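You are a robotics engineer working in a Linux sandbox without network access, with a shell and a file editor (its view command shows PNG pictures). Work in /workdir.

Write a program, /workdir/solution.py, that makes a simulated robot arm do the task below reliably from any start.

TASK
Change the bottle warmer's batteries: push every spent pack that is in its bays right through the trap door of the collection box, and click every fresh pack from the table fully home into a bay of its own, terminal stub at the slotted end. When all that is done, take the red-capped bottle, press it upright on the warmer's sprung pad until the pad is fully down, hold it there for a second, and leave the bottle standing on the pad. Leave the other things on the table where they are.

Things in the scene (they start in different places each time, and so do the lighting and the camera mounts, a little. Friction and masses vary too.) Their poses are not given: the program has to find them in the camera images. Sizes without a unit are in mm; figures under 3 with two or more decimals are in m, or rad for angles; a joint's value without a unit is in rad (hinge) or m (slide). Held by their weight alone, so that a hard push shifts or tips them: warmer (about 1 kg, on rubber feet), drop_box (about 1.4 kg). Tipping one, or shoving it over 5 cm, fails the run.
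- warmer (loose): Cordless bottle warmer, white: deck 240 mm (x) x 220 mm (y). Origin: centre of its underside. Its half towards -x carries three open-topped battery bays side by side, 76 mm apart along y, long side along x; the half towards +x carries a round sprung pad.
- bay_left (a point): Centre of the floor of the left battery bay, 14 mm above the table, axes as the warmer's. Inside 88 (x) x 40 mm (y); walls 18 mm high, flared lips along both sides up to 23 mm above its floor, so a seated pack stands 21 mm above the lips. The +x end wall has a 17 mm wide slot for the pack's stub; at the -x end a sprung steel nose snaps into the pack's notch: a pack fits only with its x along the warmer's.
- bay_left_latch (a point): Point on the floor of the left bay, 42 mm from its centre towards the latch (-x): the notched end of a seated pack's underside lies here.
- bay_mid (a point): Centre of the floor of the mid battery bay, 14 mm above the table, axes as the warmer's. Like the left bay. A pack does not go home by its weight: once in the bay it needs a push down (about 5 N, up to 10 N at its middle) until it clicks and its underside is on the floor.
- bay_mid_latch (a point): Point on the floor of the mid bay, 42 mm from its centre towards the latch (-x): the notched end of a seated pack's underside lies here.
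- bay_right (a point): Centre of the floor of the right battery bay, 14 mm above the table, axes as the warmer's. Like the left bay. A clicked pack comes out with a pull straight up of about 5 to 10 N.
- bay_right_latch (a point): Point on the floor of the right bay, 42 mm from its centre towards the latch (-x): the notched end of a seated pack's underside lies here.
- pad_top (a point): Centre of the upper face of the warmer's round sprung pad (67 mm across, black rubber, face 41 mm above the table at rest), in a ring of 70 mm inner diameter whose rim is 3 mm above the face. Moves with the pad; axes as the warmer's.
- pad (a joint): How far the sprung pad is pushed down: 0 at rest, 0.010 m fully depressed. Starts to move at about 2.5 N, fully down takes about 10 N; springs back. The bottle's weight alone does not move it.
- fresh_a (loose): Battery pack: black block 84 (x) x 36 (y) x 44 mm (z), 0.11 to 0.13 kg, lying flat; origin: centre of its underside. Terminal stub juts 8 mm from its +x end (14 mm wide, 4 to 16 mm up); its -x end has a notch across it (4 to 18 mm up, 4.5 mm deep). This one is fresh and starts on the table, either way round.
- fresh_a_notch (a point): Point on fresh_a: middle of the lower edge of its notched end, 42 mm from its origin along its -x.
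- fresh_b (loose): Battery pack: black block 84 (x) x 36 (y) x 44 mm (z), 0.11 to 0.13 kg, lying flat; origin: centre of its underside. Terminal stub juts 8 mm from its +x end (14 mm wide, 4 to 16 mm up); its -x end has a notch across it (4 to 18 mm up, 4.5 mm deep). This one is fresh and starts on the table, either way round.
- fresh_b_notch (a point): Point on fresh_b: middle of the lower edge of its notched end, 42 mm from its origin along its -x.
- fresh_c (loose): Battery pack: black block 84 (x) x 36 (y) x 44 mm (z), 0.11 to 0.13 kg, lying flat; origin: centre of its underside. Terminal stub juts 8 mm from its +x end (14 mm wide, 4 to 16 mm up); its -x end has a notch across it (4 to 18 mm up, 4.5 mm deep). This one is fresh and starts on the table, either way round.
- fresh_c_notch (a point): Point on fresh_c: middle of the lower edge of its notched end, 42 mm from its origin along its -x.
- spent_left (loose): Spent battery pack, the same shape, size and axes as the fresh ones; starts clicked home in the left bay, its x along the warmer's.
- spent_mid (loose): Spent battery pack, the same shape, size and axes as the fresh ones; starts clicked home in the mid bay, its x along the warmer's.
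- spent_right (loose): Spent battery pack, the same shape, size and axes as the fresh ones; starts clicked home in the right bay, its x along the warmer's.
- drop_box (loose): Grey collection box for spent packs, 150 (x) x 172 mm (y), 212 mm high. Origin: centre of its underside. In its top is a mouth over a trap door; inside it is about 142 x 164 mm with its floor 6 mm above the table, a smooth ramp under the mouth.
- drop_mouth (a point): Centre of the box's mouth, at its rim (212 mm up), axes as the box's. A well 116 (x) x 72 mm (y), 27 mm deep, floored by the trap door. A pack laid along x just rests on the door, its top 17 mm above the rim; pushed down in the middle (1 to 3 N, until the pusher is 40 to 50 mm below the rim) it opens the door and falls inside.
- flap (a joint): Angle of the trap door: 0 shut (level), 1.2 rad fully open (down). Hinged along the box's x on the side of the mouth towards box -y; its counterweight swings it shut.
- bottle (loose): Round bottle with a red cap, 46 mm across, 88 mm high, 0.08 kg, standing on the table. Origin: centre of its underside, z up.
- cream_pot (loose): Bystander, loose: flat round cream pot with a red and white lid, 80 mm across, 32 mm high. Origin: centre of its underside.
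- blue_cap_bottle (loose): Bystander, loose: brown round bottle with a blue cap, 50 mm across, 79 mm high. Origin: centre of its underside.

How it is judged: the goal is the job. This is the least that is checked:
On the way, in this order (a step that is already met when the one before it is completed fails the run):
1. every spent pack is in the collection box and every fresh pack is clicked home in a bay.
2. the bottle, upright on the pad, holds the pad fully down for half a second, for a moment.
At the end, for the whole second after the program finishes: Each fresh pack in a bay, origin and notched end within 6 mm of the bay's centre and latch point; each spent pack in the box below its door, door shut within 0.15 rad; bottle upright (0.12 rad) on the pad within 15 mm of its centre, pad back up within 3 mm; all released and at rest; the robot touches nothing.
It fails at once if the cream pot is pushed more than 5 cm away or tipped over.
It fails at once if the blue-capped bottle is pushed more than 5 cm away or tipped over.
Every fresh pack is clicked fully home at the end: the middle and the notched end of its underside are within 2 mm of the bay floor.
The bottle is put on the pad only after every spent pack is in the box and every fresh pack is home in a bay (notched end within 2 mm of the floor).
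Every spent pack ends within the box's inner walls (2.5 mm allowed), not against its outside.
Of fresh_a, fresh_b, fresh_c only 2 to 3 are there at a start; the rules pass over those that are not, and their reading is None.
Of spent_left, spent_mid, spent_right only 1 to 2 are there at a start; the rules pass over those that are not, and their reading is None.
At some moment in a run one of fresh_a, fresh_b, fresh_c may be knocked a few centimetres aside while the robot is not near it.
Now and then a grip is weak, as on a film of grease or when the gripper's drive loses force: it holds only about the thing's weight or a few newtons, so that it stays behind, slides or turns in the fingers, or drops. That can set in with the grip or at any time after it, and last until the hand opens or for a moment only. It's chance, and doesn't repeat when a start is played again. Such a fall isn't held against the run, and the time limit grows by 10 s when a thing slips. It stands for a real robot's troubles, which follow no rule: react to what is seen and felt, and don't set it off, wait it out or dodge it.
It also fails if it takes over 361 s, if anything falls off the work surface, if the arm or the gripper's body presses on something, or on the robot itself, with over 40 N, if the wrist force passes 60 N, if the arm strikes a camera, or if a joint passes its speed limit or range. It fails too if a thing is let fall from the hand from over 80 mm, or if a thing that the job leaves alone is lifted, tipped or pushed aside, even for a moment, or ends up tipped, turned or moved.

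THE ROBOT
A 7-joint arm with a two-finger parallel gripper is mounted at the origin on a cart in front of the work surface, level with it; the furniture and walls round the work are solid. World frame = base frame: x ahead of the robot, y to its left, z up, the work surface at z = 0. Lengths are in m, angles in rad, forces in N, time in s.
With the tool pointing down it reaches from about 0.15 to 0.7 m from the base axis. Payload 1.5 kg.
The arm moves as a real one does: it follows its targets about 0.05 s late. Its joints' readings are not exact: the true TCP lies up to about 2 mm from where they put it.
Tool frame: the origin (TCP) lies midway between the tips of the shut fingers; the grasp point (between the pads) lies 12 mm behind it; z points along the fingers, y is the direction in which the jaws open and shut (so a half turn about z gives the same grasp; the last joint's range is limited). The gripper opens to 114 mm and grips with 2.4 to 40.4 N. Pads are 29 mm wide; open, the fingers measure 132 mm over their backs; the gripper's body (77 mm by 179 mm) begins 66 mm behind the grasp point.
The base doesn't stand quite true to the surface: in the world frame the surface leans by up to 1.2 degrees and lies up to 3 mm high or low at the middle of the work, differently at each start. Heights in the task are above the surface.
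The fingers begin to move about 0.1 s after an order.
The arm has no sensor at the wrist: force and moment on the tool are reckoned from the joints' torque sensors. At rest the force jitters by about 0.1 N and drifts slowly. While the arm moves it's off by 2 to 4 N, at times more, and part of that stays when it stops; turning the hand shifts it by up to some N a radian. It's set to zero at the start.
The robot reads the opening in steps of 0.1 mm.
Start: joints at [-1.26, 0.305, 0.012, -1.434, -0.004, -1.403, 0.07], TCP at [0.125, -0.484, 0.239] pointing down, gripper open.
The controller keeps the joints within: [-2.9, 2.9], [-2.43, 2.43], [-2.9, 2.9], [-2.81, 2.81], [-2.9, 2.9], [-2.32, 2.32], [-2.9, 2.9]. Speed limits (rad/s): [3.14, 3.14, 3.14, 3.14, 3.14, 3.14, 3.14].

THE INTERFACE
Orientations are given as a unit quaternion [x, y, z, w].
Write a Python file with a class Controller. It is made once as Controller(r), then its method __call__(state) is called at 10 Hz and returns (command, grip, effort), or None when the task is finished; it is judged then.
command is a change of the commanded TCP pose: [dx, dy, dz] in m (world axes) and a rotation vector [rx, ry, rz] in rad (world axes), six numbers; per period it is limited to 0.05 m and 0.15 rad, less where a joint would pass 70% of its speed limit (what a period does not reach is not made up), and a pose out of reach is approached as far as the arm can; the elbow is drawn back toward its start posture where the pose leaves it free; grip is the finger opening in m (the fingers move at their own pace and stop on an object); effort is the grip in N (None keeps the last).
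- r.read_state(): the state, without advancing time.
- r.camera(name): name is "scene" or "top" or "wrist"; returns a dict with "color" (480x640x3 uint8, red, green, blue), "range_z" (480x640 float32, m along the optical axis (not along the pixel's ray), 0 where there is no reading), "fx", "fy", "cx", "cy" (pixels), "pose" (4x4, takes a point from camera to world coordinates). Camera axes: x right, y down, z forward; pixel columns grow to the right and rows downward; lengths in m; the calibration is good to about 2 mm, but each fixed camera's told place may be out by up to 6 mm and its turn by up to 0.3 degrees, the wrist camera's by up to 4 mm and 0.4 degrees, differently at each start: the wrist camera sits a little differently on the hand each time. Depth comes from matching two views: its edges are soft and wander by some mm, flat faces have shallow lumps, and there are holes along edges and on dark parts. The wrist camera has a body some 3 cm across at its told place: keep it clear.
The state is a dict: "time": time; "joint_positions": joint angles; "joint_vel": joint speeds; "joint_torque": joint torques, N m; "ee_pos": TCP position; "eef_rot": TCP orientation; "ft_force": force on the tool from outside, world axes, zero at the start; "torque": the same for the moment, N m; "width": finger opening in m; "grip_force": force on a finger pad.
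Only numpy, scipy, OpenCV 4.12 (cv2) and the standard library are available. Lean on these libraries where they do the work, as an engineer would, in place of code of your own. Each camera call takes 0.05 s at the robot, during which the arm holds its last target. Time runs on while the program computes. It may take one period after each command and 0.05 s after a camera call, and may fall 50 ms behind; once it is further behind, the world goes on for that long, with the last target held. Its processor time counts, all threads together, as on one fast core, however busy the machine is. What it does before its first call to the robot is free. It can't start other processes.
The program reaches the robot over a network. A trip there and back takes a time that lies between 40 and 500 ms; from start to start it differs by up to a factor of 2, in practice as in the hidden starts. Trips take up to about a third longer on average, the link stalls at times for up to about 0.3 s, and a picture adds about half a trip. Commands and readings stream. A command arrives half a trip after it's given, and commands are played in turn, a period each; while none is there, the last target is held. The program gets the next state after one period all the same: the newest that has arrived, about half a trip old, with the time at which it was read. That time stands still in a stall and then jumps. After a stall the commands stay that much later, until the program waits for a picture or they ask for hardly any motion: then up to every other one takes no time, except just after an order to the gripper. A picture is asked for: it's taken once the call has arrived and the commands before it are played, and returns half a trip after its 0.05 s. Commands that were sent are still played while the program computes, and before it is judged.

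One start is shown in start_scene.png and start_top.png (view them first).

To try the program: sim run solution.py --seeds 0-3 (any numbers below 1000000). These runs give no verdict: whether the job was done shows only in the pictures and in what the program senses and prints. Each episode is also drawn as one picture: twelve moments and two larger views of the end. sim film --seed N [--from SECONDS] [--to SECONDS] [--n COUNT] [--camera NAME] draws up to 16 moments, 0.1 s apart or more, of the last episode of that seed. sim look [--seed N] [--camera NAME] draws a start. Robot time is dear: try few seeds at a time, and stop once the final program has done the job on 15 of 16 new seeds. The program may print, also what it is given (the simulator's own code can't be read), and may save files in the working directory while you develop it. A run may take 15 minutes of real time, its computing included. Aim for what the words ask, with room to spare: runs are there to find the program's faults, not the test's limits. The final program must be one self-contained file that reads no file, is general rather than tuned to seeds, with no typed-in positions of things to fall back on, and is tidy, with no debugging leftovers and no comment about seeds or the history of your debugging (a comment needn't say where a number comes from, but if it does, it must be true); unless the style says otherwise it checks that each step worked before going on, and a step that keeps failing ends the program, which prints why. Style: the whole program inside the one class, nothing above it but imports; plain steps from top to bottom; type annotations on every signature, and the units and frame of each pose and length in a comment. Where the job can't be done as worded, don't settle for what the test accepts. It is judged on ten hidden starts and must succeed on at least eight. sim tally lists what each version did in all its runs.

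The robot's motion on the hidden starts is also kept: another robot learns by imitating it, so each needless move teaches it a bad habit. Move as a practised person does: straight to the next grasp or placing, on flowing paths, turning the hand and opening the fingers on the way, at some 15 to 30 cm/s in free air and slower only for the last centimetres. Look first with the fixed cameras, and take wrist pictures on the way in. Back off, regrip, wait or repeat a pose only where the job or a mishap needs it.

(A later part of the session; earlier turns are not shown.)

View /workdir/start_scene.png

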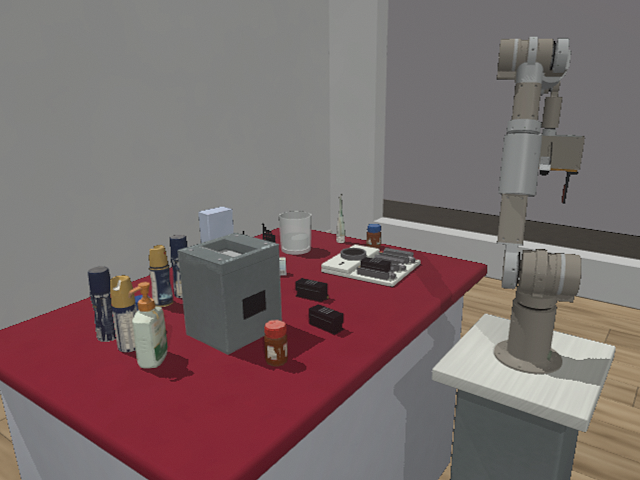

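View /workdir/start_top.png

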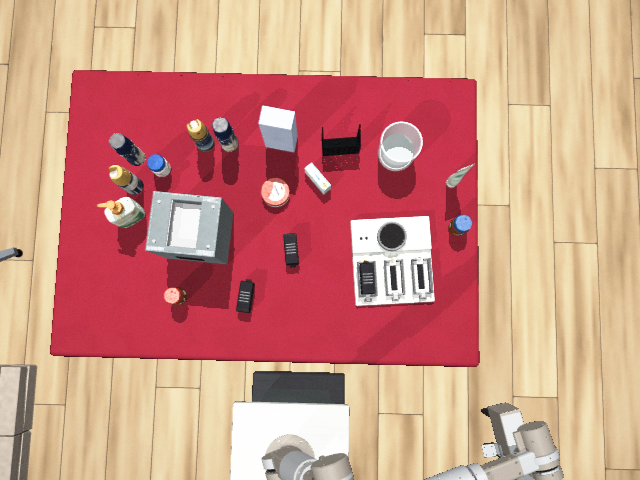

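```bash
cd /workdir; cat > solution.py <<'E'
from collections.abc import Callable, Generator, Iterable
from types import SimpleNamespace

import cv2
import numpy as np
from scipy import ndimage, optimize, signal
from scipy.spatial import ConvexHull
from scipy.spatial.transform import Rotation


class Controller:
    """Changes the bottle warmer's batteries, then presses the bottle on its pad.

    Units are m, rad, N and s. A pose is a 4x4 matrix from a thing's own frame to the
    world frame unless a comment names another frame. A height is above the table.
    Packs are held by their two ends. Each step is a generator of one command a period.
    """

    class Mishap(Exception):
        """A step went wrong and may be tried again."""

    class Failure(Exception):
        """The job cannot go on."""

    Steps = Generator[np.ndarray, None, object]
    Item = SimpleNamespace  # a pack or the bottle, see new_item
    View = SimpleNamespace  # a picture with its point cloud, see snap

    # Sizes (x, y, z) in m, in each thing's own frame.
    PACK = (0.084, 0.036, 0.044)
    BOTTLE = (0.046, 0.046, 0.088)
    WARMER = (0.240, 0.220, 0.044)
    BOX = (0.150, 0.172, 0.212)
    MOUTH = (0.116, 0.072, 0.027)
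    # Places in m, warmer frame: the bays' floors (left, mid, right) and the pad's face.
    BAYS = ((-0.048, 0.076, 0.014), (-0.048, 0.0, 0.014), (-0.048, -0.076, 0.014))
    PAD = (0.066, 0.0, 0.041)
    PAD_TRAVEL = 0.010  # m
    # How far the fingertips go below the top of a thing, in m.
    PACK_BITE = 0.022
    BOTTLE_BITE = 0.034
    # The arm, in m: the shoulder's place (world frame), the distance from the wrist to
    # the TCP, and the longest distance from shoulder to wrist that keeps the elbow bent.
    SHOULDER = (0.0, 0.0, 0.202)
    WRIST_TO_TCP = 0.319
    STRETCH = 0.785
    FAST, NEAR, SLOW = 0.27, 0.12, 0.05  # m/s
    TURN_RATE = 1.3  # rad/s
    PERIOD = 0.1  # s
    # The height map: the world x, y of its corner and its cell, in m, and its shape.
    MAP_CORNER, MAP_CELL, MAP_SHAPE = (-0.2, -1.0), 0.005, (300, 400)
    TRIES = 6

    def __init__(self, r: object) -> None:
        self.r = r
        self.state: dict = {}
        self.target = np.zeros(6)  # commanded TCP pose, in the form of to_coords
        self.opening = 0.114  # m
        self.effort = 30.0  # N
        self.held: Controller.Item | None = None
        self.held_width = 0.0  # m
        self.table = np.zeros(3)  # the table is z = table @ (x, y, 1), world frame
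        self.steps = self.job()

    def __call__(self, state: dict) -> tuple[np.ndarray, float, float] | None:
        self.state = state
        try:
            return next(self.steps), self.opening, self.effort
        except StopIteration:
            print("Done.")
        except self.Failure as why:
            print(f"Giving up: {why}.")
        return None

    # ------------------------------------------------------------------ the job

    def job(self) -> Steps:
        """Take a spent pack out to the box and bring a fresh one back, then the bottle."""
        self.target = self.to_coords(self.measured())
        self.calibrate_wrist_camera()
        self.survey()
        while self.spent or self.fresh:
            if self.spent:
                yield from self.attempt(self.discard, self.nearest(self.spent))
            if self.fresh:
                yield from self.attempt(self.install, self.nearest(self.fresh))
        yield from self.attempt(self.press_bottle, self.bottle)

    def attempt(self, step: Callable[[Item], Steps], item: Item) -> Steps:
        """Do a step, and after a mishap do it again from what is then seen."""
        for _ in range(self.TRIES):
            try:
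                yield from step(item)
                return
            except self.Mishap as mishap:
                print(f"{self.state['time']:.1f} s, {item.name}: {mishap}.")
                self.warmer_is_current = False
        raise self.Failure(f"{self.TRIES} tries with the {item.name} went wrong")

    def discard(self, pack: Item) -> Steps:
        """Lay a spent pack on the trap door and push it through."""
        if self.held is None:
            yield from self.pick(pack)
        rim, door = self.BOX[2], self.BOX[2] - self.MOUTH[2]  # m, box frame
        over = self.choose(self.across(self.box @ self.pose(z=rim + 0.06)))
        yield from self.travel(over)
        view = yield from self.look()
        self.measure_box(view)
        in_hand = self.measure_held_pack(view)  # pack pose, tool frame
        # The hand stays upright, so a pack that has rolled lands on its lowest edge.
        hang = self.transform(in_hand, self.corners(self.PACK))[:, 2].max()  # m, tool z
        middle = (in_hand @ self.pose(z=self.PACK[2] / 2))[0, 3]  # m, tool x
        on_door = self.choose(self.across(self.box @ self.pose(z=door)))
        lay = on_door @ self.pose(x=-middle, z=-hang - 0.001)
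        yield from self.follow((self.raised(lay, 0.04), self.NEAR), (lay, 1.5 * self.SLOW))
        yield from self.release(0.007)

        above = self.raised(on_door, self.PACK[2] + 0.012)
        yield from self.follow((above, self.NEAR))
        yield from self.shut_fingers()
        yield from self.press(self.raised(on_door, self.MOUTH[2] - 0.052), 12.0, lead=0.014)
        yield from self.follow((above, self.NEAR), (self.raised(on_door, 0.085), self.NEAR),
                               opening=(0.108, above))
        view = yield from self.look()
        pack.pose = self.box @ self.pose(z=door)
        seen = self.surface(view, pack.pose, 0.045, 0.028)  # m above the shut door
        if len(seen) < 200 or np.percentile(np.abs(seen), 90) > 0.006:
            raise self.Mishap("it has not gone through the trap door")
        self.spent = [other for other in self.spent if other is not pack]

    def install(self, pack: Item) -> Steps:
        """Click a fresh pack home in the nearest free bay."""
        if self.held is None:
            yield from self.pick(pack)
        taken = [other.bay for other in self.spent + self.installed]
        free = [bay for bay in range(3) if bay not in taken]
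        bay = min(free, key=lambda b: self.distance(self.bay_pose(b), self.commanded()))
        # From here the camera sees the bay's floor past the pack.
        over = self.raised(self.bay_pose(bay) @ np.linalg.inv(pack.in_hand), 0.10)
        yield from self.travel(over)
        view = yield from self.look()
        self.measure_warmer(view)
        in_hand = self.measure_held_pack(view)  # pack pose, tool frame
        shift = np.linalg.inv(pack.in_hand) @ in_hand
        if np.abs(shift[:3, 3]).max() > 0.014 or shift[2, 2] < np.cos(0.15):
            yield from self.set_down(pack, in_hand @ self.pose(z=self.PACK[2] / 2), 0.022)
            raise self.Mishap("it has shifted in the fingers")

        home = self.bay_pose(bay) @ np.linalg.inv(in_hand)
        yield from self.follow((self.raised(home, 0.06), self.NEAR),
                               (self.raised(home, 0.031), 1.5 * self.SLOW))
        yield from self.press(self.raised(home, -0.003), 22.0)
        short = self.measured()[2, 3] - home[2, 3]  # m
        if short > 0.009:
            yield from self.follow((self.raised(home, 0.05), self.SLOW))
            raise self.Mishap("it has caught on the bay's wall")
        yield from self.follow((self.raised(home, max(short, 0.0)), self.SLOW))
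        yield from self.release(0.018)
        pack.pose = self.bay_pose(bay)
        gap = self.gap_under(self.snap("wrist"), bay)
        if 0.0015 < gap < 0.02:
            print(f"{self.state['time']:.1f} s, {pack.name}: not home yet, pressing on it.")
            gap = yield from self.press_home(bay, gap)
        if not abs(gap) <= 0.0015:
            raise self.Mishap("it has not clicked home")
        pack.bay = bay
        self.fresh = [other for other in self.fresh if other is not pack]
        self.installed.append(pack)

    def press_home(self, bay: int, gap: float) -> Steps:
        """Press with shut fingers on a pack that stands `gap` m proud; gives the new gap."""
        top = self.choose(self.across(self.bay_pose(bay) @ self.pose(x=-0.015, z=self.PACK[2])))
        above = self.raised(top, gap + 0.012)
        yield from self.follow((self.raised(self.commanded(), gap + 0.032), self.NEAR),
                               (above, self.NEAR))
        yield from self.shut_fingers()
        yield from self.press(self.raised(top, -0.005), 18.0)
        yield from self.follow((self.raised(top, 0.05), self.NEAR), opening=(0.108, above))
        view = yield from self.look()
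        return self.gap_under(view, bay)

    def press_bottle(self, bottle: Item) -> Steps:
        """Hold the pad down with the bottle for a second and leave the bottle on it."""
        if self.held is None:
            yield from self.pick(bottle)
        stand = self.BOTTLE[2] - self.BOTTLE_BITE  # m, TCP above the bottle's underside
        pad = self.warmer @ self.pose(*self.PAD)
        yield from self.travel(self.raised(self.choose(self.around(pad, stand)), 0.05))
        view = yield from self.look()
        self.measure_warmer(view)
        in_hand = self.measure_held_bottle(view)  # bottle pose, tool frame
        pad = self.warmer @ self.pose(*self.PAD)
        rest = self.choose([pad @ self.pose(rz=yaw) @ np.linalg.inv(in_hand)
                            for yaw in np.radians(np.arange(0, 360, 5))])
        yield from self.follow((self.raised(rest, 0.025), self.NEAR),
                               (self.raised(rest, 0.004), 1.5 * self.SLOW))

        unloaded = self.state["ft_force"][2]  # N
        yield from self.press(self.raised(rest, -self.PAD_TRAVEL - 0.009), 15.0)
        pushes, depths = [], []  # N and m
        for _ in range(12):
            yield from self.wait(1)
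            pushes.append(self.state["ft_force"][2] - unloaded)
            depths.append(rest[2, 3] - self.measured()[2, 3])
        # Fingers that slid down the bottle must not lift it off the pad.
        slid = max(depths[-1] - self.PAD_TRAVEL, 0.0)  # m
        yield from self.follow((self.raised(rest, -slid), self.SLOW))
        yield from self.release(0.03)
        bottle.pose = pad
        yield from self.follow((self.raised(self.commanded(), 0.085), self.NEAR))
        if min(pushes) < 13.5 or min(depths) < self.PAD_TRAVEL - 0.002:
            raise self.Mishap("it did not hold the pad fully down")
        view = yield from self.look()
        if not self.find_bottle(view, bottle, 0.05) or self.distance(bottle.pose, pad) > 0.013:
            raise self.Mishap("it is not standing on the pad")

    # ------------------------------------------------------------------ picking up

    def pick(self, item: Item) -> Steps:
        """Take an item from above; one that has tumbled is first stood on the table."""
        if item.bay is None:
            yield from self.seek(item)
            for _ in range(4):
                if item.ready:
                    break
                yield from self.stand_up(item)
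                yield from self.seek(item)
            if not item.ready:
                raise self.Mishap("it will not stand")
        else:
            if not self.warmer_is_current:
                yield from self.travel(self.hover(item))
                view = yield from self.look()
                self.measure_warmer(view)
            item.pose, item.bay = self.bay_pose(item.bay), None
            self.warmer_is_current = False
        yield from self.grasp(item, self.choose(self.grasps(item), item))

    def seek(self, item: Item) -> Steps:
        """Measure an item from just above it, looking further afield if it is not there."""
        find = self.find_bottle if item is self.bottle else self.find_pack
        for _ in range(3):
            over = self.hover(item)
            yield from self.travel(over, self.opening_for(item))
            expected = item.pose
            view = yield from self.look()
            if find(view, item, 0.10):
                if self.distance(item.pose, expected) < 0.06 and item.certain:
                    return
            elif not find(self.snap("top"), item, 0.45):
                yield from self.follow((self.raised(over, 0.30 - over[2, 3]), self.FAST))
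                view = yield from self.look()
                if not find(view, item, 0.45) and not find(self.snap("top"), item, 0.8):
                    break
        raise self.Mishap("it cannot be made out")

    def grasp(self, item: Item, grasp: np.ndarray) -> Steps:
        """Come in along the fingers to the TCP pose `grasp` and close on the item."""
        opening = self.opening_for(item)
        before = grasp @ self.pose(z=-0.06)
        yield from self.travel(before, opening, then=[(grasp, self.NEAR)])
        while abs(self.state["width"] - opening) > 0.005:
            yield from self.wait(1)
        self.opening = 0.0
        for _ in range(20):
            width, time = self.state["width"], self.state["time"]
            yield from self.wait(1)
            still = self.state["time"] > time and abs(self.state["width"] - width) < 0.0005
            if still and width < opening - 0.004:
                break
        size = self.BOTTLE[0] if item is self.bottle else self.PACK[0]  # m
        if not -0.008 < self.state["width"] - size < 0.011:
            yield from self.release(opening - self.state["width"])
            raise self.Mishap("the fingers have missed it")
        self.held, self.held_width = item, self.state["width"]
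        item.in_hand = np.linalg.inv(self.measured()) @ item.pose
        item.in_hand = self.centred(item.in_hand)

    def stand_up(self, item: Item) -> Steps:
        """Bring a tumbled item a quarter turn nearer upright, or else onto clear table."""
        size = self.BOTTLE if item is self.bottle else self.PACK
        centre = item.pose @ self.pose(z=size[2] / 2)
        # A frame at the centre: x along the jaws, z the level direction to be turned up.
        jaws, up = centre[:3, 0], centre[:3, 2]
        sides = [up] if abs(up[2]) < 0.5 else [centre[:3, 1], -centre[:3, 1]]
        options = []
        for side in sides if item.on_table else []:
            slant = self.frame(centre[:3, 3], jaws, side + (0.0, 0.0, 1.0))
            options += [(grasp, self.frame(centre[:3, 3], jaws, side))
                        for grasp in self.across(slant @ self.pose(z=0.003))]
        options = [option for option in options if self.is_free(option[0], item)]
        if options:
            grasp, frame = min(options, key=lambda option: self.turn_to(option[0]))
            drop = size[2] / 2 if len(sides) == 1 else size[1] / 2  # m, centre to underside
        else:
            grasp = self.choose(self.grasps(item), item)
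            frame, drop = self.frame(centre[:3, 3], grasp[:3, 1], (0.0, 0.0, 1.0)), 0.022
        yield from self.grasp(item, grasp)
        yield from self.set_down(item, np.linalg.inv(grasp) @ frame, drop)

    def set_down(self, item: Item, in_hand: np.ndarray, drop: float) -> Steps:
        """Put the held item on clear table, with the jaws in line with the arm.

        `in_hand` (tool frame) is at the item's centre, with x along the jaws and z to
        end upward; `drop` is how far the item then reaches below it, in m.
        """
        room = ndimage.distance_transform_edt(self.obstacles(item) == 0) * self.MAP_CELL
        cells = np.argwhere((room > 0.08) & self.well_on_table)[::7]
        spots = cells * self.MAP_CELL + self.MAP_CORNER  # m, world x and y
        spots = spots[np.abs(np.linalg.norm(spots, axis=1) - 0.5) < 0.1]
        spots = spots[np.argsort(np.linalg.norm(spots - self.target[:2], axis=1))]
        for x, y in spots[::3]:
            places = [self.on_table(x, y, np.arctan2(y, x) + turn, drop) for turn in (0, np.pi)]
            places = [place @ np.linalg.inv(in_hand) for place in places]
            places = [place for place in places if self.is_free(place, item)]
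            if places:
                break
        else:
            raise self.Failure(f"there is no room to put the {item.name} down")
        place = min(places, key=self.turn_to)
        yield from self.travel(self.raised(place, 0.07),
                               then=[(self.raised(place, 0.015), self.NEAR)])
        yield from self.press(self.raised(place, -0.010), 4.0, lead=0.005)
        yield from self.follow((self.measured(), self.SLOW))
        yield from self.release(0.02)
        item.pose, item.ready = self.on_table(x, y, np.arctan2(y, x)), True
        yield from self.follow((self.commanded() @ self.pose(z=-0.06), self.NEAR))

    def grasps(self, item: Item) -> list[np.ndarray]:
        """TCP poses that take an item from above, whichever way it lies."""
        size = self.BOTTLE if item is self.bottle else self.PACK
        if item is self.bottle and item.pose[2, 2] > 0.7:
            return self.around(item.pose, size[2] - self.BOTTLE_BITE)
        x, y, z = (item.pose @ self.pose(z=size[2] / 2))[:3, 3]  # m, world
        yaw = np.arctan2(item.pose[1, 0], item.pose[0, 0])
        height = z - self.table @ (x, y, 1.0) + size[2] / 2 - self.PACK_BITE  # m
        if item is self.bottle:
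            height = z - self.table @ (x, y, 1.0) - 0.008
        return self.across(self.on_table(x, y, yaw, height))

    def hover(self, item: Item) -> np.ndarray:
        """A TCP pose on the way in to an item, with the camera above one end of it."""
        grasp = self.choose(self.grasps(item), item)
        return self.raised(grasp @ self.pose(y=0.02), 0.10)

    def across(self, place: np.ndarray) -> list[np.ndarray]:
        """The two TCP poses at `place` that point down its z with the jaws along its x."""
        return [place @ self.pose(rz=turn) @ self.pose(rx=np.pi)
                for turn in (-np.pi / 2, np.pi / 2)]

    def around(self, place: np.ndarray, rise: float) -> list[np.ndarray]:
        """TCP poses `rise` m up the z of `place`, pointing down it, turned every way."""
        return [place @ self.pose(z=rise, rz=turn) @ self.pose(rx=np.pi)
                for turn in np.radians(np.arange(0, 360, 10))]

    def choose(self, options: list[np.ndarray], item: Item | None = None) -> np.ndarray:
        """The TCP pose that needs least turning; at `item` the hand must also have room."""
        options = sorted(options, key=self.turn_to)
        options = [option for option in options if self.last_joint_allows(option)] or options
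        if item is None:
            return options[0]
        obstacles = self.obstacles(item, 0.015)
        body = self.hand_points(fingers=False)
        room = [min(self.clearance(option, body, obstacles), 0.01) for option in options]
        return options[int(np.argmax(room))]

    def is_free(self, tcp: np.ndarray, item: Item) -> bool:
        """Whether the arm can take the TCP pose `tcp` with nothing but `item` in the way."""
        outward = tcp[:2, 2] @ tcp[:2, 3] / np.linalg.norm(tcp[:2, 3])
        return (abs(outward) < 0.45 and self.stretch(tcp) < self.STRETCH
                and self.last_joint_allows(tcp)
                and self.clearance(tcp, self.hand_points(), self.obstacles(item, 0.015)) > 0.003)

    def opening_for(self, item: Item) -> float:
        """The finger opening, in m, with which to come in to an item."""
        return 0.078 if item is self.bottle else 0.108

    def nearest(self, items: list[Item]) -> Item:
        return min(items, key=lambda item: self.distance(item.pose, self.commanded()))

    def new_item(self, name: str, pose: np.ndarray, bay: int | None = None) -> Item:
        """`ready`: it can be used as it lies. `certain`: it is clear which way round it is.
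        `in_hand`: its pose in the tool frame when it was grasped."""
        return SimpleNamespace(name=name, pose=pose, bay=bay, in_hand=None,
                               on_table=True, ready=True, certain=True)

    # ------------------------------------------------------------------ moving

    def travel(self, goal: np.ndarray, opening: float | None = None,
               then: Iterable[tuple[np.ndarray, float]] = ()) -> Steps:
        """Rise clear, take the tautest path over the obstacles to the TCP pose `goal`,
        and run on into the legs `then`; an empty hand goes to `opening` m on the way."""
        obstacles, hand = self.obstacles(self.held, 0.02), self.hand_points()
        start, legs = self.commanded(), []
        if self.clearance(start, hand, obstacles) < 0.0:
            legs.append((self.raised(start, 0.022), 1.5 * self.SLOW))
            start = self.raised(start, 0.05)
            legs.append((start, self.NEAR))
        shares = np.linspace(0.0, 1.0, 21)
        first, last = self.to_coords(start), self.to_coords(goal)
        line = first + shares[:, None] * (last - first)
        if np.linalg.norm(last[:2] - first[:2]) > 0.10 or abs(last[5] - first[5]) > 0.6:
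            for point in line[2:-2]:
                point[2] += max(0.025 - self.clearance(self.to_pose(point), hand, obstacles), 0.0)
        outline = np.vstack([np.column_stack([shares, line[:, 2]]), [[0.0, -1.0], [1.0, -1.0]]])
        bends = sorted(i for i in ConvexHull(outline).vertices if 0 < i < len(line))
        legs += [(self.to_pose(line[i]), self.FAST) for i in bends]
        yield from self.follow(*legs, *then, opening=None if opening is None else (opening, start))

    def follow(self, *legs: tuple[np.ndarray, float],
               opening: tuple[float, np.ndarray] | None = None) -> Steps:
        """Move through legs (TCP pose, speed in m/s), rounding corners and speed changes.

        `opening` is a finger opening in m and the TCP pose from whose height it applies.
        """
        knots, times = [self.target], [0.0]
        for tcp, speed in legs:
            knots.append(self.to_coords(self.within_reach(tcp)))
            step = knots[-1] - knots[-2]
            times.append(times[-1] + max(np.linalg.norm(step[:3]) / speed,
                                         np.linalg.norm(step[3:]) / self.TURN_RATE, 1e-3))
        blend = np.clip(2.2 * max(speed for _, speed in legs) + 0.1, 0.2, 0.7)  # s
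        periods = int(np.ceil((times[-1] + blend) / self.PERIOD - 0.5))
        lags, weights = np.linspace(0.0, blend, 15), signal.windows.hann(15)
        for period in range(1, periods + 1):
            moments = period / periods * (times[-1] + blend) - lags
            point = np.array([np.average(np.interp(moments, times, column), weights=weights)
                              for column in np.transpose(knots)])
            if opening is not None and point[2] > opening[1][2, 3] - 0.01:
                self.opening = opening[0]
            yield from self.send(point)
            if np.linalg.norm(self.state["ft_force"]) > 25.0 and period > 5:
                yield from self.wait(3)
                self.target = self.to_coords(self.measured())
                yield from self.send(self.target + (0.0, 0.0, 0.01, 0.0, 0.0, 0.0))
                raise self.Mishap("the hand has run into something")

    def press(self, goal: np.ndarray, force: float, lead: float = 0.008) -> Steps:
        """Go down to the TCP pose `goal`, or until `force` N pushes back.

        The command stays within `lead` m of the arm, which bounds the force however
        late the readings come.
        """
        start, end = self.target, self.to_coords(self.within_reach(goal))
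        unloaded = self.state["ft_force"][2]  # N
        for _ in range(60):
            if self.state["ft_force"][2] - unloaded > force or self.target[2] <= end[2] + 1e-6:
                break
            z = max(self.target[2] - 0.4 * lead, self.state["ee_pos"][2] - lead, end[2])  # m
            share = (start[2] - min(z, self.target[2])) / (start[2] - end[2])
            yield from self.send(start + share * (end - start))
        yield from self.wait(3)

    def release(self, extra: float) -> Steps:
        """Open the fingers by `extra` m and wait until they have let go."""
        self.held = None
        self.opening = min(self.state["width"] + extra, 0.114)
        for _ in range(15):
            yield from self.wait(1)
            if self.state["width"] > self.opening - 0.7 * extra:
                break

    def shut_fingers(self) -> Steps:
        """Shut the empty fingers far enough to push with while they finish shutting."""
        self.opening = 0.0
        for _ in range(20):
            yield from self.wait(1)
            if self.state["width"] < 0.065:
                break

    def look(self) -> Steps:
        """Take a wrist picture, and bring the command in line with the resting arm."""
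        view = self.snap("wrist")
        place, time = view.tcp[:3, 3], self.state["time"]
        self.state = self.r.read_state()
        for _ in range(10):
            if self.state["time"] > time and np.linalg.norm(self.state["ee_pos"] - place) < 3e-4:
                break
            place, time = self.state["ee_pos"], self.state["time"]
            yield from self.wait(1)
        self.target = self.to_coords(self.measured())
        self.check_grip()
        return view

    def wait(self, periods: int) -> Steps:
        for _ in range(periods):
            yield from self.send(self.target)

    def send(self, point: np.ndarray) -> Steps:
        """Command the TCP to `point` (see to_coords) for one period."""
        turn = self.to_pose(point)[:3, :3] @ self.commanded()[:3, :3].T
        command = np.concatenate([point[:3] - self.target[:3],
                                  Rotation.from_matrix(turn).as_rotvec()])
        self.target = point
        yield command
        self.check_grip()

    def check_grip(self) -> None:
        """Notice the fingers closing on air, and note where the item was lost."""
        if self.held is not None and self.state["width"] < self.held_width - 0.012:
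            x, y, _ = self.state["ee_pos"]
            self.held.pose = self.on_table(x, y, self.target[5] + np.pi / 2)
            self.held, self.opening = None, self.held_width + 0.02
            raise self.Mishap("it has slipped from the fingers")

    def commanded(self) -> np.ndarray:
        return self.to_pose(self.target)

    def measured(self) -> np.ndarray:
        return self.pose(*self.state["ee_pos"],
                         *Rotation.from_quat(self.state["eef_rot"]).as_rotvec())

    def to_coords(self, tcp: np.ndarray) -> np.ndarray:
        """A TCP pose as x, y, z (m), tilt about x and y, and yaw (rad), all world frame.

        The yaw is within a half turn of the arm's bearing, as the last joint is.
        """
        tilt = Rotation.align_vectors(tcp[:3, 2], (0.0, 0.0, -1.0))[0]
        x_axis = tilt.inv().apply(tcp[:3, 0])
        bearing = np.arctan2(tcp[1, 3], tcp[0, 3])
        yaw = bearing + (np.arctan2(x_axis[1], x_axis[0]) - bearing + np.pi) % (2 * np.pi) - np.pi
        return np.array([*tcp[:3, 3], *tilt.as_rotvec()[:2], yaw])

    def to_pose(self, point: np.ndarray) -> np.ndarray:
        """The inverse of to_coords."""
        return self.pose(*point[:5]) @ self.pose(rz=point[5]) @ np.diag([1.0, -1.0, -1.0, 1.0])

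    def turn_to(self, tcp: np.ndarray) -> float:
        """How far the hand has to turn to the TCP pose `tcp`, in rad."""
        return float(np.linalg.norm((self.to_coords(tcp) - self.target)[3:]))

    def last_joint_allows(self, tcp: np.ndarray) -> bool:
        return abs(self.to_coords(tcp)[5] - np.arctan2(tcp[1, 3], tcp[0, 3])) < 2.6

    def stretch(self, tcp: np.ndarray) -> float:
        """The distance from shoulder to wrist at the TCP pose `tcp`, in m."""
        return float(np.linalg.norm(tcp[:3, 3] - self.WRIST_TO_TCP * tcp[:3, 2] - self.SHOULDER))

    def within_reach(self, tcp: np.ndarray) -> np.ndarray:
        """The TCP pose `tcp`, slanted outward as far as its reach needs."""
        axis = np.array([tcp[1, 3], -tcp[0, 3], 0.0]) / np.linalg.norm(tcp[:2, 3])
        nudge, tcp = Rotation.from_rotvec(0.005 * axis).as_matrix(), tcp.copy()
        for _ in range(80):
            if self.stretch(tcp) <= self.STRETCH:
                break
            tcp[:3, :3] = nudge @ tcp[:3, :3]
        return tcp

    # ------------------------------------------------------------------ keeping clear

    def obstacles(self, skip: Item | None, margin: float = 0.0) -> np.ndarray:
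        """The height map in m with every item but `skip` on it, widened by `margin` m."""
        heights = self.ground.copy()
        for item in [*self.spent, *self.fresh, *self.installed, self.bottle]:
            if item is not skip:
                size = self.BOTTLE if item is self.bottle else self.PACK
                corners = self.transform(item.pose, self.corners(size))
                top = float(self.height_of(corners).max())
                cv2.fillConvexPoly(heights, cv2.convexHull(self.cells(corners)[:, ::-1].copy()), top)
        return ndimage.maximum_filter(heights, 1 + 2 * round(margin / self.MAP_CELL))

    def hand_points(self, fingers: bool = True) -> np.ndarray:
        """Points on the hand, its camera, the wrist and what is held: m, tool frame."""
        blocks = [((-0.039, -0.090, -0.170), (0.039, 0.090, -0.078)),
                  ((0.055, -0.010, -0.185), (0.097, 0.040, -0.142)),
                  ((-0.050, -0.050, -0.370), (0.050, 0.050, -0.170))]
        if fingers:
            blocks.append(((-0.015, -0.066, -0.078), (0.015, 0.066, 0.0)))
        points = [np.stack(np.meshgrid(*np.linspace(low, high, 6).T), -1).reshape(-1, 3)
                  for low, high in blocks]
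        if fingers and self.held is not None:
            size = self.BOTTLE if self.held is self.bottle else self.PACK
            points.append(self.transform(self.held.in_hand, self.corners(size)))
        return np.vstack(points)

    def clearance(self, tcp: np.ndarray, points: np.ndarray, obstacles: np.ndarray) -> float:
        """The least height in m of tool-frame `points` above `obstacles` at a TCP pose."""
        points = self.transform(tcp, points)
        return float((self.height_of(points) - obstacles[tuple(self.cells(points).T)]).min())

    def cells(self, points: np.ndarray) -> np.ndarray:
        """The height map's cells under world points."""
        cells = np.round((points[..., :2] - self.MAP_CORNER) / self.MAP_CELL)
        return np.clip(cells, 0, np.subtract(self.MAP_SHAPE, 1)).astype(np.int32)

    # ------------------------------------------------------------------ seeing

    def calibrate_wrist_camera(self) -> None:
        """Correct the wrist camera's told place by where it sees the open fingers."""
        shot = self.r.camera("wrist")
        told = np.linalg.inv(self.measured()) @ shot["pose"]  # camera pose, tool frame
        x, y, z = self.cloud(shot, told)[shot["range_z"] > 0].T  # m, tool frame
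        half = self.state["width"] / 2
        pads = (np.abs(x) < 0.006) & (np.abs(z + 0.028) < 0.013)
        off_y = np.mean([np.median(y[pads & (np.abs(y - side) < 0.008)]) for side in (-half, half)])
        depth = np.abs(y - off_y) - half  # m, into a finger from its pad's face
        fronts = (np.abs(depth - 0.007) < 0.002) & (np.abs(x - 0.014) < 0.009)
        off_x = np.median(x[fronts & (np.abs(z + 0.055) < 0.015)]) - 0.0143
        pad_tops = (np.abs(depth - 0.0015) < 0.0008) & (np.abs(x - off_x) < 0.008)
        off_z = np.median(z[pad_tops & (np.abs(z + 0.049) < 0.008)]) + 0.049
        error = np.array([off_x, off_y, off_z])  # m, tool frame
        if not np.all(np.abs(error) < 0.008):
            raise self.Failure("the wrist camera does not see the fingers")
        self.told_mount, self.mount = told, self.pose(*-error) @ told

    def survey(self) -> None:
        """Find everything roughly with the top camera, and map what must be kept clear of."""
        view = self.snap("top")
        table = view.points[view.seen & view.red & (np.abs(view.height) < 0.01)]
        on_table = np.zeros(self.MAP_SHAPE, np.uint8)
        cv2.fillConvexPoly(on_table, cv2.convexHull(self.cells(table)[:, ::-1].copy()), 1)
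        self.well_on_table = ndimage.distance_transform_edt(on_table) * self.MAP_CELL > 0.10
        view.seen &= on_table[tuple(np.moveaxis(self.cells(view.points), -1, 0))] > 0
        middle, yaws = self.pose(*table.mean(axis=0)), np.radians(np.arange(-90, 90, 4))

        deck = ~view.red & (view.height > 0.005) & (view.height < 0.065)
        warmer, warmer_fit = self.locate(view, deck, self.WARMER, middle, 0.8, yaws, 0.006)
        lid = np.abs(view.height - self.BOX[2]) < 0.012
        self.box, box_fit = self.locate(view, lid, self.BOX, middle, 0.8, yaws, 0.005, self.MOUTH)
        if min(warmer_fit, box_fit) < 0.4:
            raise self.Failure("the warmer and the box are not both in sight")
        # The deck is higher on the pad's half.
        self.warmer = max((warmer @ self.pose(rz=turn * np.pi / 2) for turn in range(4)),
                          key=lambda pose: np.percentile(
                              self.surface(view, pose @ self.pose(x=0.075), 0.035, 0.1), 15))
        self.warmer_is_current = False

        self.installed, self.fresh = [], []
        self.spent = [self.new_item("spent pack", self.bay_pose(bay), bay) for bay in range(3)
                      if np.median(self.surface(view, self.bay_pose(bay), 0.03, 0.01)) > 0.025]
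        loose = view.dark & (np.abs(view.height - self.PACK[2]) < 0.014)
        loose &= ~self.over(view.points, self.warmer, self.WARMER, 0.01)
        while len(self.fresh) < 3:
            pose, fit = self.locate(view, loose, self.PACK, middle, 0.8, yaws, 0.004)
            if fit < 0.45:
                break
            self.fresh.append(self.new_item("fresh pack", pose))
            loose &= ~self.over(view.points, pose, self.PACK, 0.008)
        cap = (np.abs(view.height - self.BOTTLE[2]) < 0.012) & (view.redness > 25)
        pose, fit = self.locate(view, cap, (0.038, 0.038), middle, 0.8, [0.0], 0.004)
        if fit < 0.3 or not self.fresh:
            raise self.Failure("the bottle and the fresh packs are not all in sight")
        self.bottle = self.new_item("bottle", pose)

        fixed = view.seen & (view.height > 0.015) & (view.height < 0.4)
        fixed &= ~self.over(view.points, self.bottle.pose, self.BOTTLE, 0.012)
        for pack in self.fresh:
            fixed &= ~self.over(view.points, pack.pose, self.PACK, 0.015)
        heights = np.where(self.over(view.points, self.warmer, self.WARMER, 0.01),
                           self.WARMER[2], view.height)
        fixed |= view.seen & self.over(view.points, self.warmer, self.WARMER)
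        self.ground = np.zeros(self.MAP_SHAPE, np.float32)
        np.maximum.at(self.ground, tuple(self.cells(view.points[fixed]).T), heights[fixed])

    def measure_box(self, view: View) -> None:
        """Refine the box's pose by the outline of its lid and mouth."""
        lid = np.abs(view.height - self.BOX[2]) < 0.008
        yaws = self.yaw_of(self.box) + np.radians(np.arange(-6, 6.1, 1.0))
        box, fit = self.locate(view, lid, self.BOX, self.box, 0.025, yaws, 0.0015, self.MOUTH)
        if fit < 0.15:
            raise self.Mishap("the box cannot be made out")
        lid = self.surface(view, box @ self.pose(z=self.BOX[2]), 0.07, 0.08)
        self.box = box @ self.pose(z=np.median(lid[np.abs(lid) < 0.008]))

    def measure_warmer(self, view: View) -> None:
        """Refine the warmer's pose by its outline, then by sharp edges in the picture:
        the black strips on the bays' floors and the inside of the pad's ring."""
        deck = ~view.red & (view.height > 0.008)
        yaws = self.yaw_of(self.warmer) + np.radians(np.arange(-6, 6.1, 1.0))
        pose, _ = self.locate(view, deck, self.WARMER, self.warmer, 0.025, yaws, 0.002)
        edges = [self.outline((0.070, 0.018), np.add(bay, (0.0, 0.0, 0.0006))) for bay in self.BAYS]
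        angles = np.linspace(0.0, 2 * np.pi, 40, endpoint=False)
        spokes = np.column_stack([np.cos(angles), np.sin(angles), 0 * angles])
        edges.append(np.hstack([0.035 * spokes + self.PAD + (0.0, 0.0, 0.003), spokes]))
        edges = np.vstack(edges)
        pose, matched = self.fit_edges(view, np.log(view.green + 8.0), pose, edges,
                                       edges[:, 2] + 0.010)
        if matched < 20:
            raise self.Mishap("the warmer cannot be made out")
        self.warmer, self.warmer_is_current = pose, True

    def gap_under(self, view: View, bay: int) -> float:
        """How far the higher end of a pack stands above its seat in m; nan if it is astray."""
        top = self.bay_pose(bay) @ self.pose(z=self.PACK[2])
        ends = [top @ self.pose(x=x) for x in (-0.027, 0.027)]
        seen = [self.surface(view, end, 0.009, 0.011, hand_too=True) for end in ends]
        if min(map(len, seen)) < 50 or max(np.ptp(np.percentile(s, (10, 90))) for s in seen) > 0.006:
            return np.nan
        rear, front = (np.median(s) + self.height_of(end[:3, 3]) - 0.058
                       for s, end in zip(seen, ends))
        return float((rear + front) / 2 + abs(rear - front) * 0.042 / 0.054)

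    def find_pack(self, view: View, pack: Item, radius: float) -> bool:
        """Look for a pack within `radius` m of where it was, and update it."""
        loose = view.dark & (view.height > 0.028)
        loose &= ~(self.over(view.points, self.warmer, self.WARMER, 0.004) & (view.height < 0.047))
        loose &= ~(self.over(view.points, self.box, self.BOX, 0.008) & (view.height < 0.216))
        found = self.rest_of(view, loose, pack, self.PACK, radius)
        if found is None:
            return False
        top, height = found
        pack.pose, pack.certain = top @ self.pose(z=-self.PACK[2]), True
        pack.on_table = top[2, 2] > np.cos(0.12) and height < self.PACK[2] + 0.004
        spent = any(pack is other for other in self.spent)
        pack.ready = spent
        if pack.on_table and view.tcp is not None and not spent:
            self.orient_pack(view, pack, self.on_table(*top[:2, 3], self.yaw_of(top)), height)
        return True

    def orient_pack(self, view: View, pack: Item, base: np.ndarray, height: float) -> None:
        """Tell by its stub which way round and up a pack is that lies at the pose `base`."""
        on_side = height < (self.PACK[1] + self.PACK[2]) / 2
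        length, width, height = np.take(self.PACK, (0, 2, 1) if on_side else (0, 1, 2))
        edges = self.outline((length, width), (0.0, 0.0, height))
        camera = np.linalg.inv(base) @ view.camera[:, 3]
        # A side that faces the camera meets the table's red at its foot.
        edges[np.sum((camera[:3] - edges[:, :3]) * edges[:, 3:], axis=1) > 0, 2] = 0.0
        edges = edges[(edges[:, 3] == 0) | (np.abs(edges[:, 1]) > 0.009) | on_side]
        base, _ = self.fit_edges(view, view.red.astype(np.float32), base, edges, height + 0.01)

        body = self.silhouette(view, base, self.corners((length, width, height)))
        body = cv2.dilate(body.astype(np.uint8), np.ones((3, 3))) > 0
        stub = self.corners((0.008, 0.014, 0.012)) + (0.046, 0.0, 0.004)  # m, pack frame
        scored = []
        for roll in (-np.pi / 2, np.pi / 2) if on_side else (0.0, np.pi):
            for yaw in (0.0, np.pi):
                pose = base @ self.pose(z=height / 2, rz=yaw) @ self.pose(rx=roll)
                pose = pose @ self.pose(z=-self.PACK[2] / 2)
                shown = view.red[self.silhouette(view, pose, stub) & ~body & ~view.hand]
                scored.append((np.sum(~shown) - 2 * np.sum(shown), pose))
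        scored.sort(key=lambda entry: -entry[0])
        pack.pose = scored[0][1]
        pack.ready = pack.pose[2, 2] > 0.7
        pack.certain = scored[0][0] - scored[1][0] > 25

    def find_bottle(self, view: View, bottle: Item, radius: float) -> bool:
        """Look for the bottle within `radius` m of where it was, and update it."""
        on_warmer = self.over(view.points, self.warmer, self.WARMER, 0.004)
        loose = view.height > np.where(on_warmer, 0.047, 0.03)
        loose &= ~self.over(view.points, self.box, self.BOX, 0.008)
        found = self.rest_of(view, loose & (view.height > 0.08), bottle, (0.038, 0.038), radius)
        if found is not None and found[0][2, 2] > np.cos(0.35):
            top, height = found
            cap = view.points[loose & view.seen & (np.abs(view.height - height) < 0.004)
                              & self.over(view.points, top, self.BOTTLE, 0.005)]
            (x, y), _ = cv2.minEnclosingCircle(cap[:, :2].astype(np.float32))
            bottle.pose, bottle.ready = self.on_table(x, y, 0.0, height - self.BOTTLE[2]), True
            return True
        found = self.rest_of(view, loose, bottle, (self.BOTTLE[2], 0.040), radius)
        if found is None:
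            return False
        top, height = found
        level = self.on_table(*top[:2, 3], self.yaw_of(top), height - 0.021)
        ends = [level @ self.pose(rz=turn) for turn in (0.0, np.pi)]
        capward = max(ends, key=lambda end: np.mean(view.redness[
            loose & self.over(view.points, end @ self.pose(x=0.035), (0.014, 0.024))]))
        bottle.pose = self.frame(level[:3, 3], capward[:3, 1], capward[:3, 0])
        bottle.pose = bottle.pose @ self.pose(z=-self.BOTTLE[2] / 2)
        bottle.on_table, bottle.ready = height < self.BOTTLE[0] + 0.004, False
        return True

    def rest_of(self, view: View, loose: np.ndarray, item: Item, size: tuple,
                radius: float) -> tuple[np.ndarray, float] | None:
        """The pose and height in m of an upper face of `size` among the `loose` pixels
        that neither the map nor another item accounts for."""
        known = ndimage.maximum_filter(self.ground, 3)[
            tuple(np.moveaxis(self.cells(view.points), -1, 0))]
        loose = loose & (view.height > known - 0.008) & ((known < 0.06) | (view.height > known + 0.012))
        for other in [*self.spent, *self.fresh, *self.installed]:
            if other is not item:
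                loose &= ~(self.over(view.points, other.pose, self.PACK, 0.004)
                           & (view.height < self.height_of(other.pose[:3, 3]) + 0.05))
        cell = 0.002 if view.tcp is not None and radius < 0.2 else 0.004  # m
        yaws = np.radians(np.arange(-90, 90, 4)) if size[0] != size[1] else [0.0]
        base, fit = self.locate(view, loose, size, item.pose, radius, yaws, cell)
        if fit < 0.35:
            return None
        face = view.points[loose & view.seen & self.over(view.points, base, size, -0.007)]
        slope_x, slope_y, offset = self.fit_plane(face)
        x, y = base[:2, 3]
        normal = np.array([-slope_x, -slope_y, 1.0])
        along = base[:3, 0] - (0.0, 0.0, base[:3, 0] @ normal)
        top = self.frame((x, y, slope_x * x + slope_y * y + offset), along, normal)
        return top, float(self.height_of(top[:3, 3]))

    def measure_held_pack(self, view: View) -> np.ndarray:
        """The held pack's pose in the tool frame: it can slide and roll between the pads."""
        points = self.transform(np.linalg.inv(view.tcp), view.points[view.valid][::3])
        points = points[(np.abs(points) < (0.04, 0.03, 0.045)).all(axis=1)]
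        centre = self.held.in_hand @ self.pose(z=self.PACK[2] / 2)
        half = np.divide(self.PACK[1:], 2)

        def moved(slip: np.ndarray) -> np.ndarray:  # along y, along z (m), roll (rad)
            return centre @ self.pose(y=slip[0], z=slip[1], rx=slip[2])

        def off_surface(slip: np.ndarray, points: np.ndarray) -> np.ndarray:  # m
            local = self.transform(np.linalg.inv(moved(slip)), points)[:, 1:]
            return (np.abs(local) - half).max(axis=1)

        if len(points) < 300:
            raise self.Mishap("it cannot be made out in the fingers")
        slip = np.zeros(3)
        for loss, scale in (("soft_l1", 0.002), ("cauchy", 0.0005)):
            slip = optimize.least_squares(off_surface, slip, args=(points,), loss=loss,
                                          f_scale=scale, x_scale=(0.001, 0.001, 0.03)).x
        return moved(slip) @ self.pose(z=-self.PACK[2] / 2)

    def measure_held_bottle(self, view: View) -> np.ndarray:
        """The held bottle's pose in the tool frame, from the top of its cap."""
        points = self.transform(np.linalg.inv(view.tcp), view.points[view.valid])
        points = points[(np.abs(points) < (0.045, 0.018, 0.06)).all(axis=1)]
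        face = points[points[:, 2] < np.percentile(points[:, 2], 5) + 0.012]
        plane = self.fit_plane(face[np.abs(face[:, 0] - np.median(face[:, 0])) < 0.010])
        cap = points[np.abs(points[:, :2] @ plane[:2] + plane[2] - points[:, 2]) < 0.0015]
        x = np.mean(np.percentile(cap[:, 0], (2, 98)))  # m
        top = self.frame((x, 0.0, plane[0] * x + plane[2]), (0.0, 1.0, 0.0), (plane[0], 0.0, -1.0))
        return top @ self.pose(z=-self.BOTTLE[2])

    def snap(self, name: str) -> View:
        """Take a picture. Its `points` are in m, world frame, and `seen` leaves out the hand."""
        shot = self.r.camera(name)
        view = SimpleNamespace(shot=shot, camera=shot["pose"], tcp=None, valid=shot["range_z"] > 0)
        if name == "wrist":
            view.tcp = shot["pose"] @ np.linalg.inv(self.told_mount)
            view.camera = view.tcp @ self.mount
        view.points = self.cloud(shot, view.camera)
        view.hand = np.zeros_like(view.valid)
        if name == "wrist":
            beyond = (view.points - view.tcp[:3, 3]) @ view.tcp[:3, 2]  # m, past the fingertips
            near = view.valid & (beyond < self.hand_points()[:, 2].max() + 0.006)
            view.hand = cv2.dilate(near.astype(np.uint8), np.ones((11, 11))) > 0
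        view.seen = view.valid & ~view.hand
        red, view.green, blue = cv2.split(shot["color"].astype(np.float32))
        view.redness = red - view.green
        view.red = (red > 1.9 * view.green) & (view.redness > 25)
        dark = (view.green < 105) & (np.abs(view.redness) < 20) & (np.abs(blue - view.green) < 25)
        view.dark = cv2.morphologyEx(dark.astype(np.uint8), cv2.MORPH_CLOSE, np.ones((9, 9))) > 0
        table = view.points[view.seen & view.red][::11]
        table = table[np.abs(self.height_of(table)) < 0.025]
        if len(table) > 1500 and (name == "wrist" or not self.table.any()):
            self.table = self.fit_plane(table)
        view.height = self.height_of(view.points)
        return view

    def locate(self, view: View, inside: np.ndarray, size: tuple, near: np.ndarray,
               radius: float, yaws: Iterable[float], cell: float,
               hole: tuple | None = None) -> tuple[np.ndarray, float]:
        """Match a rectangle of `size` (less a `hole`) to the `inside` pixels seen from above.

        Searches within `radius` of the pose `near` in cells of `cell`, all in m. Gives
        the pose on the table and the fit, which is 1 at best.
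        """
        points, inside = view.points[view.seen][:, :2], inside[view.seen]
        span = int((np.hypot(*size[:2]) / 2 + 0.012) / cell)  # cells
        found = points[inside]
        found = found[np.abs(found - near[:2, 3]).max(axis=1) < radius + span * cell]
        if len(found) < 30:
            return near, 0.0
        low = np.maximum(found.min(axis=0), near[:2, 3] - radius) - span * cell
        high = np.minimum(found.max(axis=0), near[:2, 3] + radius) + span * cell
        shape = np.maximum(((high - low) / cell).astype(int) + 1, 2 * span + 1)
        cells = np.round((points - low) / cell).astype(int)
        within = ((cells >= 0) & (cells < shape)).all(axis=1)
        index = np.ravel_multi_index(cells[within].T, shape)
        votes = np.bincount(index, 2.0 * inside[within] - 1.0, shape.prod())
        votes = votes / np.maximum(np.bincount(index, minlength=shape.prod()), 1)
        votes = votes.reshape(shape).astype(np.float32)

        x, y = np.mgrid[-span:span + 1, -span:span + 1] * cell
        best = (near, 0.0)
        for yaw in yaws:
            along = np.abs(x * np.cos(yaw) + y * np.sin(yaw))
            aside = np.abs(y * np.cos(yaw) - x * np.sin(yaw))
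            beyond = np.maximum(along - size[0] / 2, aside - size[1] / 2)  # m
            if hole is not None:
                beyond = np.maximum(beyond, np.minimum(hole[0] / 2 - along, hole[1] / 2 - aside))
            template = (np.clip(-beyond / cell, -1, 1) * (beyond < 0.010)).astype(np.float32)
            scores = cv2.matchTemplate(votes, template, cv2.TM_CCORR) / np.abs(template).sum()
            _, score, _, (column, row) = cv2.minMaxLoc(scores)
            if score > best[1]:
                best = (self.on_table(*(low + np.add((row, column), span) * cell), yaw), score)
        return best

    def fit_edges(self, view: View, image: np.ndarray, pose: np.ndarray, edges: np.ndarray,
                  ceiling: np.ndarray | float) -> tuple[np.ndarray, int]:
        """Slide and turn `pose` until its edges lie where `image` brightens outward.

        An edge is a point in m and its outward direction, in the frame of `pose`. It is
        hidden by anything higher than `ceiling` m. Also gives the number that matched.
        """
        image = cv2.GaussianBlur(image, (0, 0), 0.8)
        cover = cv2.dilate(np.where(view.valid, view.height, 0.0).astype(np.float32), np.ones((5, 5)))
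        cover[view.hand] = 1.0
        points, outward = edges[:, :3], edges[:, 3:]
        levers = np.column_stack([outward[:, :2], np.cross(points, outward)[:, 2]])
        matched = 0
        for reach in (0.005, 0.003, 0.0015):  # m
            offsets = np.arange(-reach, reach + 1e-9, 0.0001)
            probes = self.project(view, pose, points[:, None] + offsets[:, None] * outward[:, None])
            probes = np.moveaxis(probes[..., ::-1], -1, 0)
            rise = np.gradient(ndimage.map_coordinates(image, probes, order=1), axis=1)
            rise = ndimage.gaussian_filter1d(rise, 3.0, axis=1)
            peak = rise.argmax(axis=1)
            hidden = ndimage.map_coordinates(cover, probes[:, np.arange(len(peak)), peak],
                                             order=0, cval=1.0) > ceiling
            good = ~hidden & (rise.max(axis=1) > 0.025) & (peak > 0) & (peak < len(offsets) - 1)
            if good.sum() < 10:
                return pose, 0
            gaps = offsets[peak[good]]
            fit = optimize.least_squares(
                lambda move: np.append(levers[good] @ move - gaps, move * (0.05, 0.05, 0.005)),
                np.zeros(3), loss="cauchy", f_scale=reach / 5, x_scale=(0.001, 0.001, 0.01))
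            pose = pose @ self.pose(x=fit.x[0], y=fit.x[1], rz=fit.x[2])
            matched = int(np.sum(np.abs(fit.fun[:-3]) < 0.0006))
        return pose, matched

    def surface(self, view: View, pose: np.ndarray, half_x: float, half_y: float,
                hand_too: bool = False) -> np.ndarray:
        """The z in m, in the frame of `pose`, of what is seen over a patch round its origin."""
        patch = self.over(view.points, pose, (2 * half_x, 2 * half_y))
        points = view.points[patch & (view.valid if hand_too else view.seen)]
        return self.transform(np.linalg.inv(pose), points)[:, 2]

    def silhouette(self, view: View, pose: np.ndarray, corners: np.ndarray) -> np.ndarray:
        """The pixels covered by a convex body with `corners` in m in the frame of `pose`."""
        mask = np.zeros(view.valid.shape, np.uint8)
        pixels = np.round(16 * self.project(view, pose, corners)).astype(np.int32)
        return cv2.fillConvexPoly(mask, cv2.convexHull(pixels), 1, shift=4) > 0

    def project(self, view: View, pose: np.ndarray, points: np.ndarray) -> np.ndarray:
        """The pixel column and row of points given in m in the frame of `pose`."""
        shot, points = view.shot, self.transform(np.linalg.inv(view.camera) @ pose, points)
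        focal, centre = (shot["fx"], shot["fy"]), (shot["cx"], shot["cy"])
        return points[..., :2] / points[..., 2:] * focal + centre

    def cloud(self, shot: dict, camera: np.ndarray) -> np.ndarray:
        """Every pixel's point in m, in the frame in which the camera's pose is `camera`."""
        depth = shot["range_z"]
        rows, columns = np.indices(depth.shape, np.float32)
        points = cv2.merge([((columns - shot["cx"]) / shot["fx"] * depth).astype(np.float32),
                            ((rows - shot["cy"]) / shot["fy"] * depth).astype(np.float32), depth])
        return cv2.transform(points, camera[:3])

    # ------------------------------------------------------------------ geometry

    def bay_pose(self, bay: int) -> np.ndarray:
        return self.warmer @ self.pose(*self.BAYS[bay])

    def on_table(self, x: float, y: float, yaw: float, height: float = 0.0) -> np.ndarray:
        """The pose square to the table at world x, y and `height` above it, all in m."""
        along = (np.cos(yaw), np.sin(yaw), self.table @ (np.cos(yaw), np.sin(yaw), 0.0))
        return self.frame((x, y, self.table @ (x, y, 1.0) + height), along, (*-self.table[:2], 1.0))

    def height_of(self, points: np.ndarray) -> np.ndarray:
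        """The height of world points above the table, in m."""
        slope_x, slope_y, offset = self.table.tolist()
        return points[..., 2] - slope_x * points[..., 0] - slope_y * points[..., 1] - offset

    def over(self, points: np.ndarray, pose: np.ndarray, size: tuple,
             margin: float = 0.0) -> np.ndarray:
        """Which world points lie over the footprint `size` at `pose`, widened by `margin` m."""
        local = np.abs(cv2.transform(points, np.linalg.inv(pose)[:2]))
        return (local[..., 0] < size[0] / 2 + margin) & (local[..., 1] < size[1] / 2 + margin)

    def centred(self, in_hand: np.ndarray) -> np.ndarray:
        """An item's pose in the tool frame once the jaws have squared and centred it."""
        jaws = (0.0, np.sign(in_hand[1, 0]) or 1.0, 0.0)
        up = in_hand[:3, 2] * (1.0, 0.0, 1.0)
        return self.frame(in_hand[:3, 3] * (1.0, 0.0, 1.0), jaws, up)

    @staticmethod
    def pose(x: float = 0.0, y: float = 0.0, z: float = 0.0,
             rx: float = 0.0, ry: float = 0.0, rz: float = 0.0) -> np.ndarray:
        """The pose with a position in m and a rotation vector in rad."""
        matrix = np.eye(4)
        matrix[:3, :3] = cv2.Rodrigues(np.array([rx, ry, rz], float))[0]
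        matrix[:3, 3] = x, y, z
        return matrix

    @staticmethod
    def frame(origin: Iterable[float], along: Iterable[float], up: Iterable[float]) -> np.ndarray:
        """The pose at `origin` (m) with z along `up` and x as near as can be to `along`."""
        matrix = np.eye(4)
        axes = np.column_stack([np.cross(np.cross(up, along), up), np.cross(up, along), up])
        matrix[:3, :3], matrix[:3, 3] = axes / np.linalg.norm(axes, axis=0), origin
        return matrix

    @staticmethod
    def raised(pose: np.ndarray, rise: float) -> np.ndarray:
        """`pose` moved `rise` m up the world's z."""
        pose = pose.copy()
        pose[2, 3] += rise
        return pose

    @staticmethod
    def transform(pose: np.ndarray, points: np.ndarray) -> np.ndarray:
        return points @ pose[:3, :3].T + pose[:3, 3]

    @staticmethod
    def distance(first: np.ndarray, second: np.ndarray) -> float:
        """The level distance between two poses, in m."""
        return float(np.linalg.norm(first[:2, 3] - second[:2, 3]))

    @staticmethod
    def yaw_of(pose: np.ndarray) -> float:
        return float(np.arctan2(pose[1, 0], pose[0, 0]))

    @staticmethod
    def corners(size: tuple) -> np.ndarray:
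        """The corners of a block of `size` in m, about the centre of its underside."""
        return np.array([(x, y, z) for x in (-0.5, 0.5) for y in (-0.5, 0.5) for z in (0, 1)]) * size

    @staticmethod
    def outline(size: tuple, centre: Iterable[float]) -> np.ndarray:
        """Edges (point in m, outward direction) round a level rectangle of `size`."""
        x, y = size[0] / 2, size[1] / 2
        edges = [(t, side * y, 0, 0, side, 0) for side in (-1, 1) for t in np.linspace(-x, x, 18)[1:-1]]
        edges += [(side * x, t, 0, side, 0, 0) for side in (-1, 1) for t in np.linspace(-y, y, 14)[2:-2]]
        return np.array(edges, float) + (*centre, 0, 0, 0)

    @staticmethod
    def fit_plane(points: np.ndarray) -> np.ndarray:
        """The plane z = plane @ (x, y, 1) through most of the points, in m."""
        terms = np.column_stack([points[:, :2], np.ones(len(points))])
        keep = np.ones(len(points), bool)
        for _ in range(5):
            plane = np.linalg.lstsq(terms[keep], points[keep, 2], rcond=None)[0]
            misses = np.abs(terms @ plane - points[:, 2])
            keep = misses <= 3.0 * np.median(misses)
        return plane
E
cat > off.py <<'E'
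import pickle,glob,time,numpy as np,cv2
from solution import Controller as C
from scipy.spatial.transform import Rotation as R
np.set_printoptions(precision=2,suppress=True,linewidth=200)
class Fake:
    def camera(s,n): return s.p[n]
def f(T): return '%s rpy%s'%(T[:3,3]*1e3,R.from_matrix(T[:3,:3]).as_euler('xyz',degrees=True))
def wrap(c,n,fmt):
    o=getattr(c,n)
    def w(*a,**k):
        t=time.process_time();x=o(*a,**k);print('   ',n,fmt(x),'%.0fms'%(1e3*(time.process_time()-t)));return x
    setattr(c,n,w)
def make(d,verbose=True):
    r=Fake();r.p=dict(d);c=C(r);c.state=d['state'];c.target=c.to_coords(c.measured())
    if verbose:
        wrap(c,'locate',lambda x:(f(x[0]),x[1]));wrap(c,'fit_edges',lambda x:(f(x[0]),x[1]));wrap(c,'snap',lambda x:'')
    c.calibrate_wrist_camera();print('mount err',(c.told_mount-c.mount)[:3,3]*1e3);t=time.process_time();c.survey();print('survey',time.process_time()-t,f(c.warmer),[p.bay for p in c.spent],len(c.fresh));return c,r
if __name__=='__main__':
    cv2.setNumThreads(1)
    for fn in sorted(glob.glob('data/cap*'))[::-1]: c,r=make(pickle.load(open(fn,'rb')))
    log,pics=pickle.load(open('data/survey.pkl','rb'))
    def v(n): r.p['wrist']=pics[n];print(n);return c.snap('wrist')
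    for n in('w22a','w22','w14','w09'): V=v(n);c.measure_warmer(V);print('gap',c.gap_under(V,2),c.gap_under(V,1))
    p=min(c.fresh,key=lambda p:abs(p.pose[1,3]))
    for n in('p13','p07'): print(c.find_pack(v(n),p,.1),f(p.pose),p.ready,p.certain)
    c.held=p;p.in_hand=c.centred(np.linalg.inv(c.pose(.4516,.0059,.0312)@c.pose(rz=np.radians(-92))@c.pose(rx=np.pi))@p.pose);print(f(p.in_hand))
    for n in('held','over11','over08','box1','box2'):
        V=v(n);t=time.time();print(f(c.measure_held_pack(V)),time.time()-t)
        if 'over' in n:c.measure_warmer(V)
        if 'box' in n:c.measure_box(V);print(f(c.box))
    c.held=None;print(c.find_bottle(v('box2'),c.bottle,.1),f(c.bottle.pose))
E
OMP_NUM_THREADS=1 OPENBLAS_NUM_THREADS=1 python3 off.py
```

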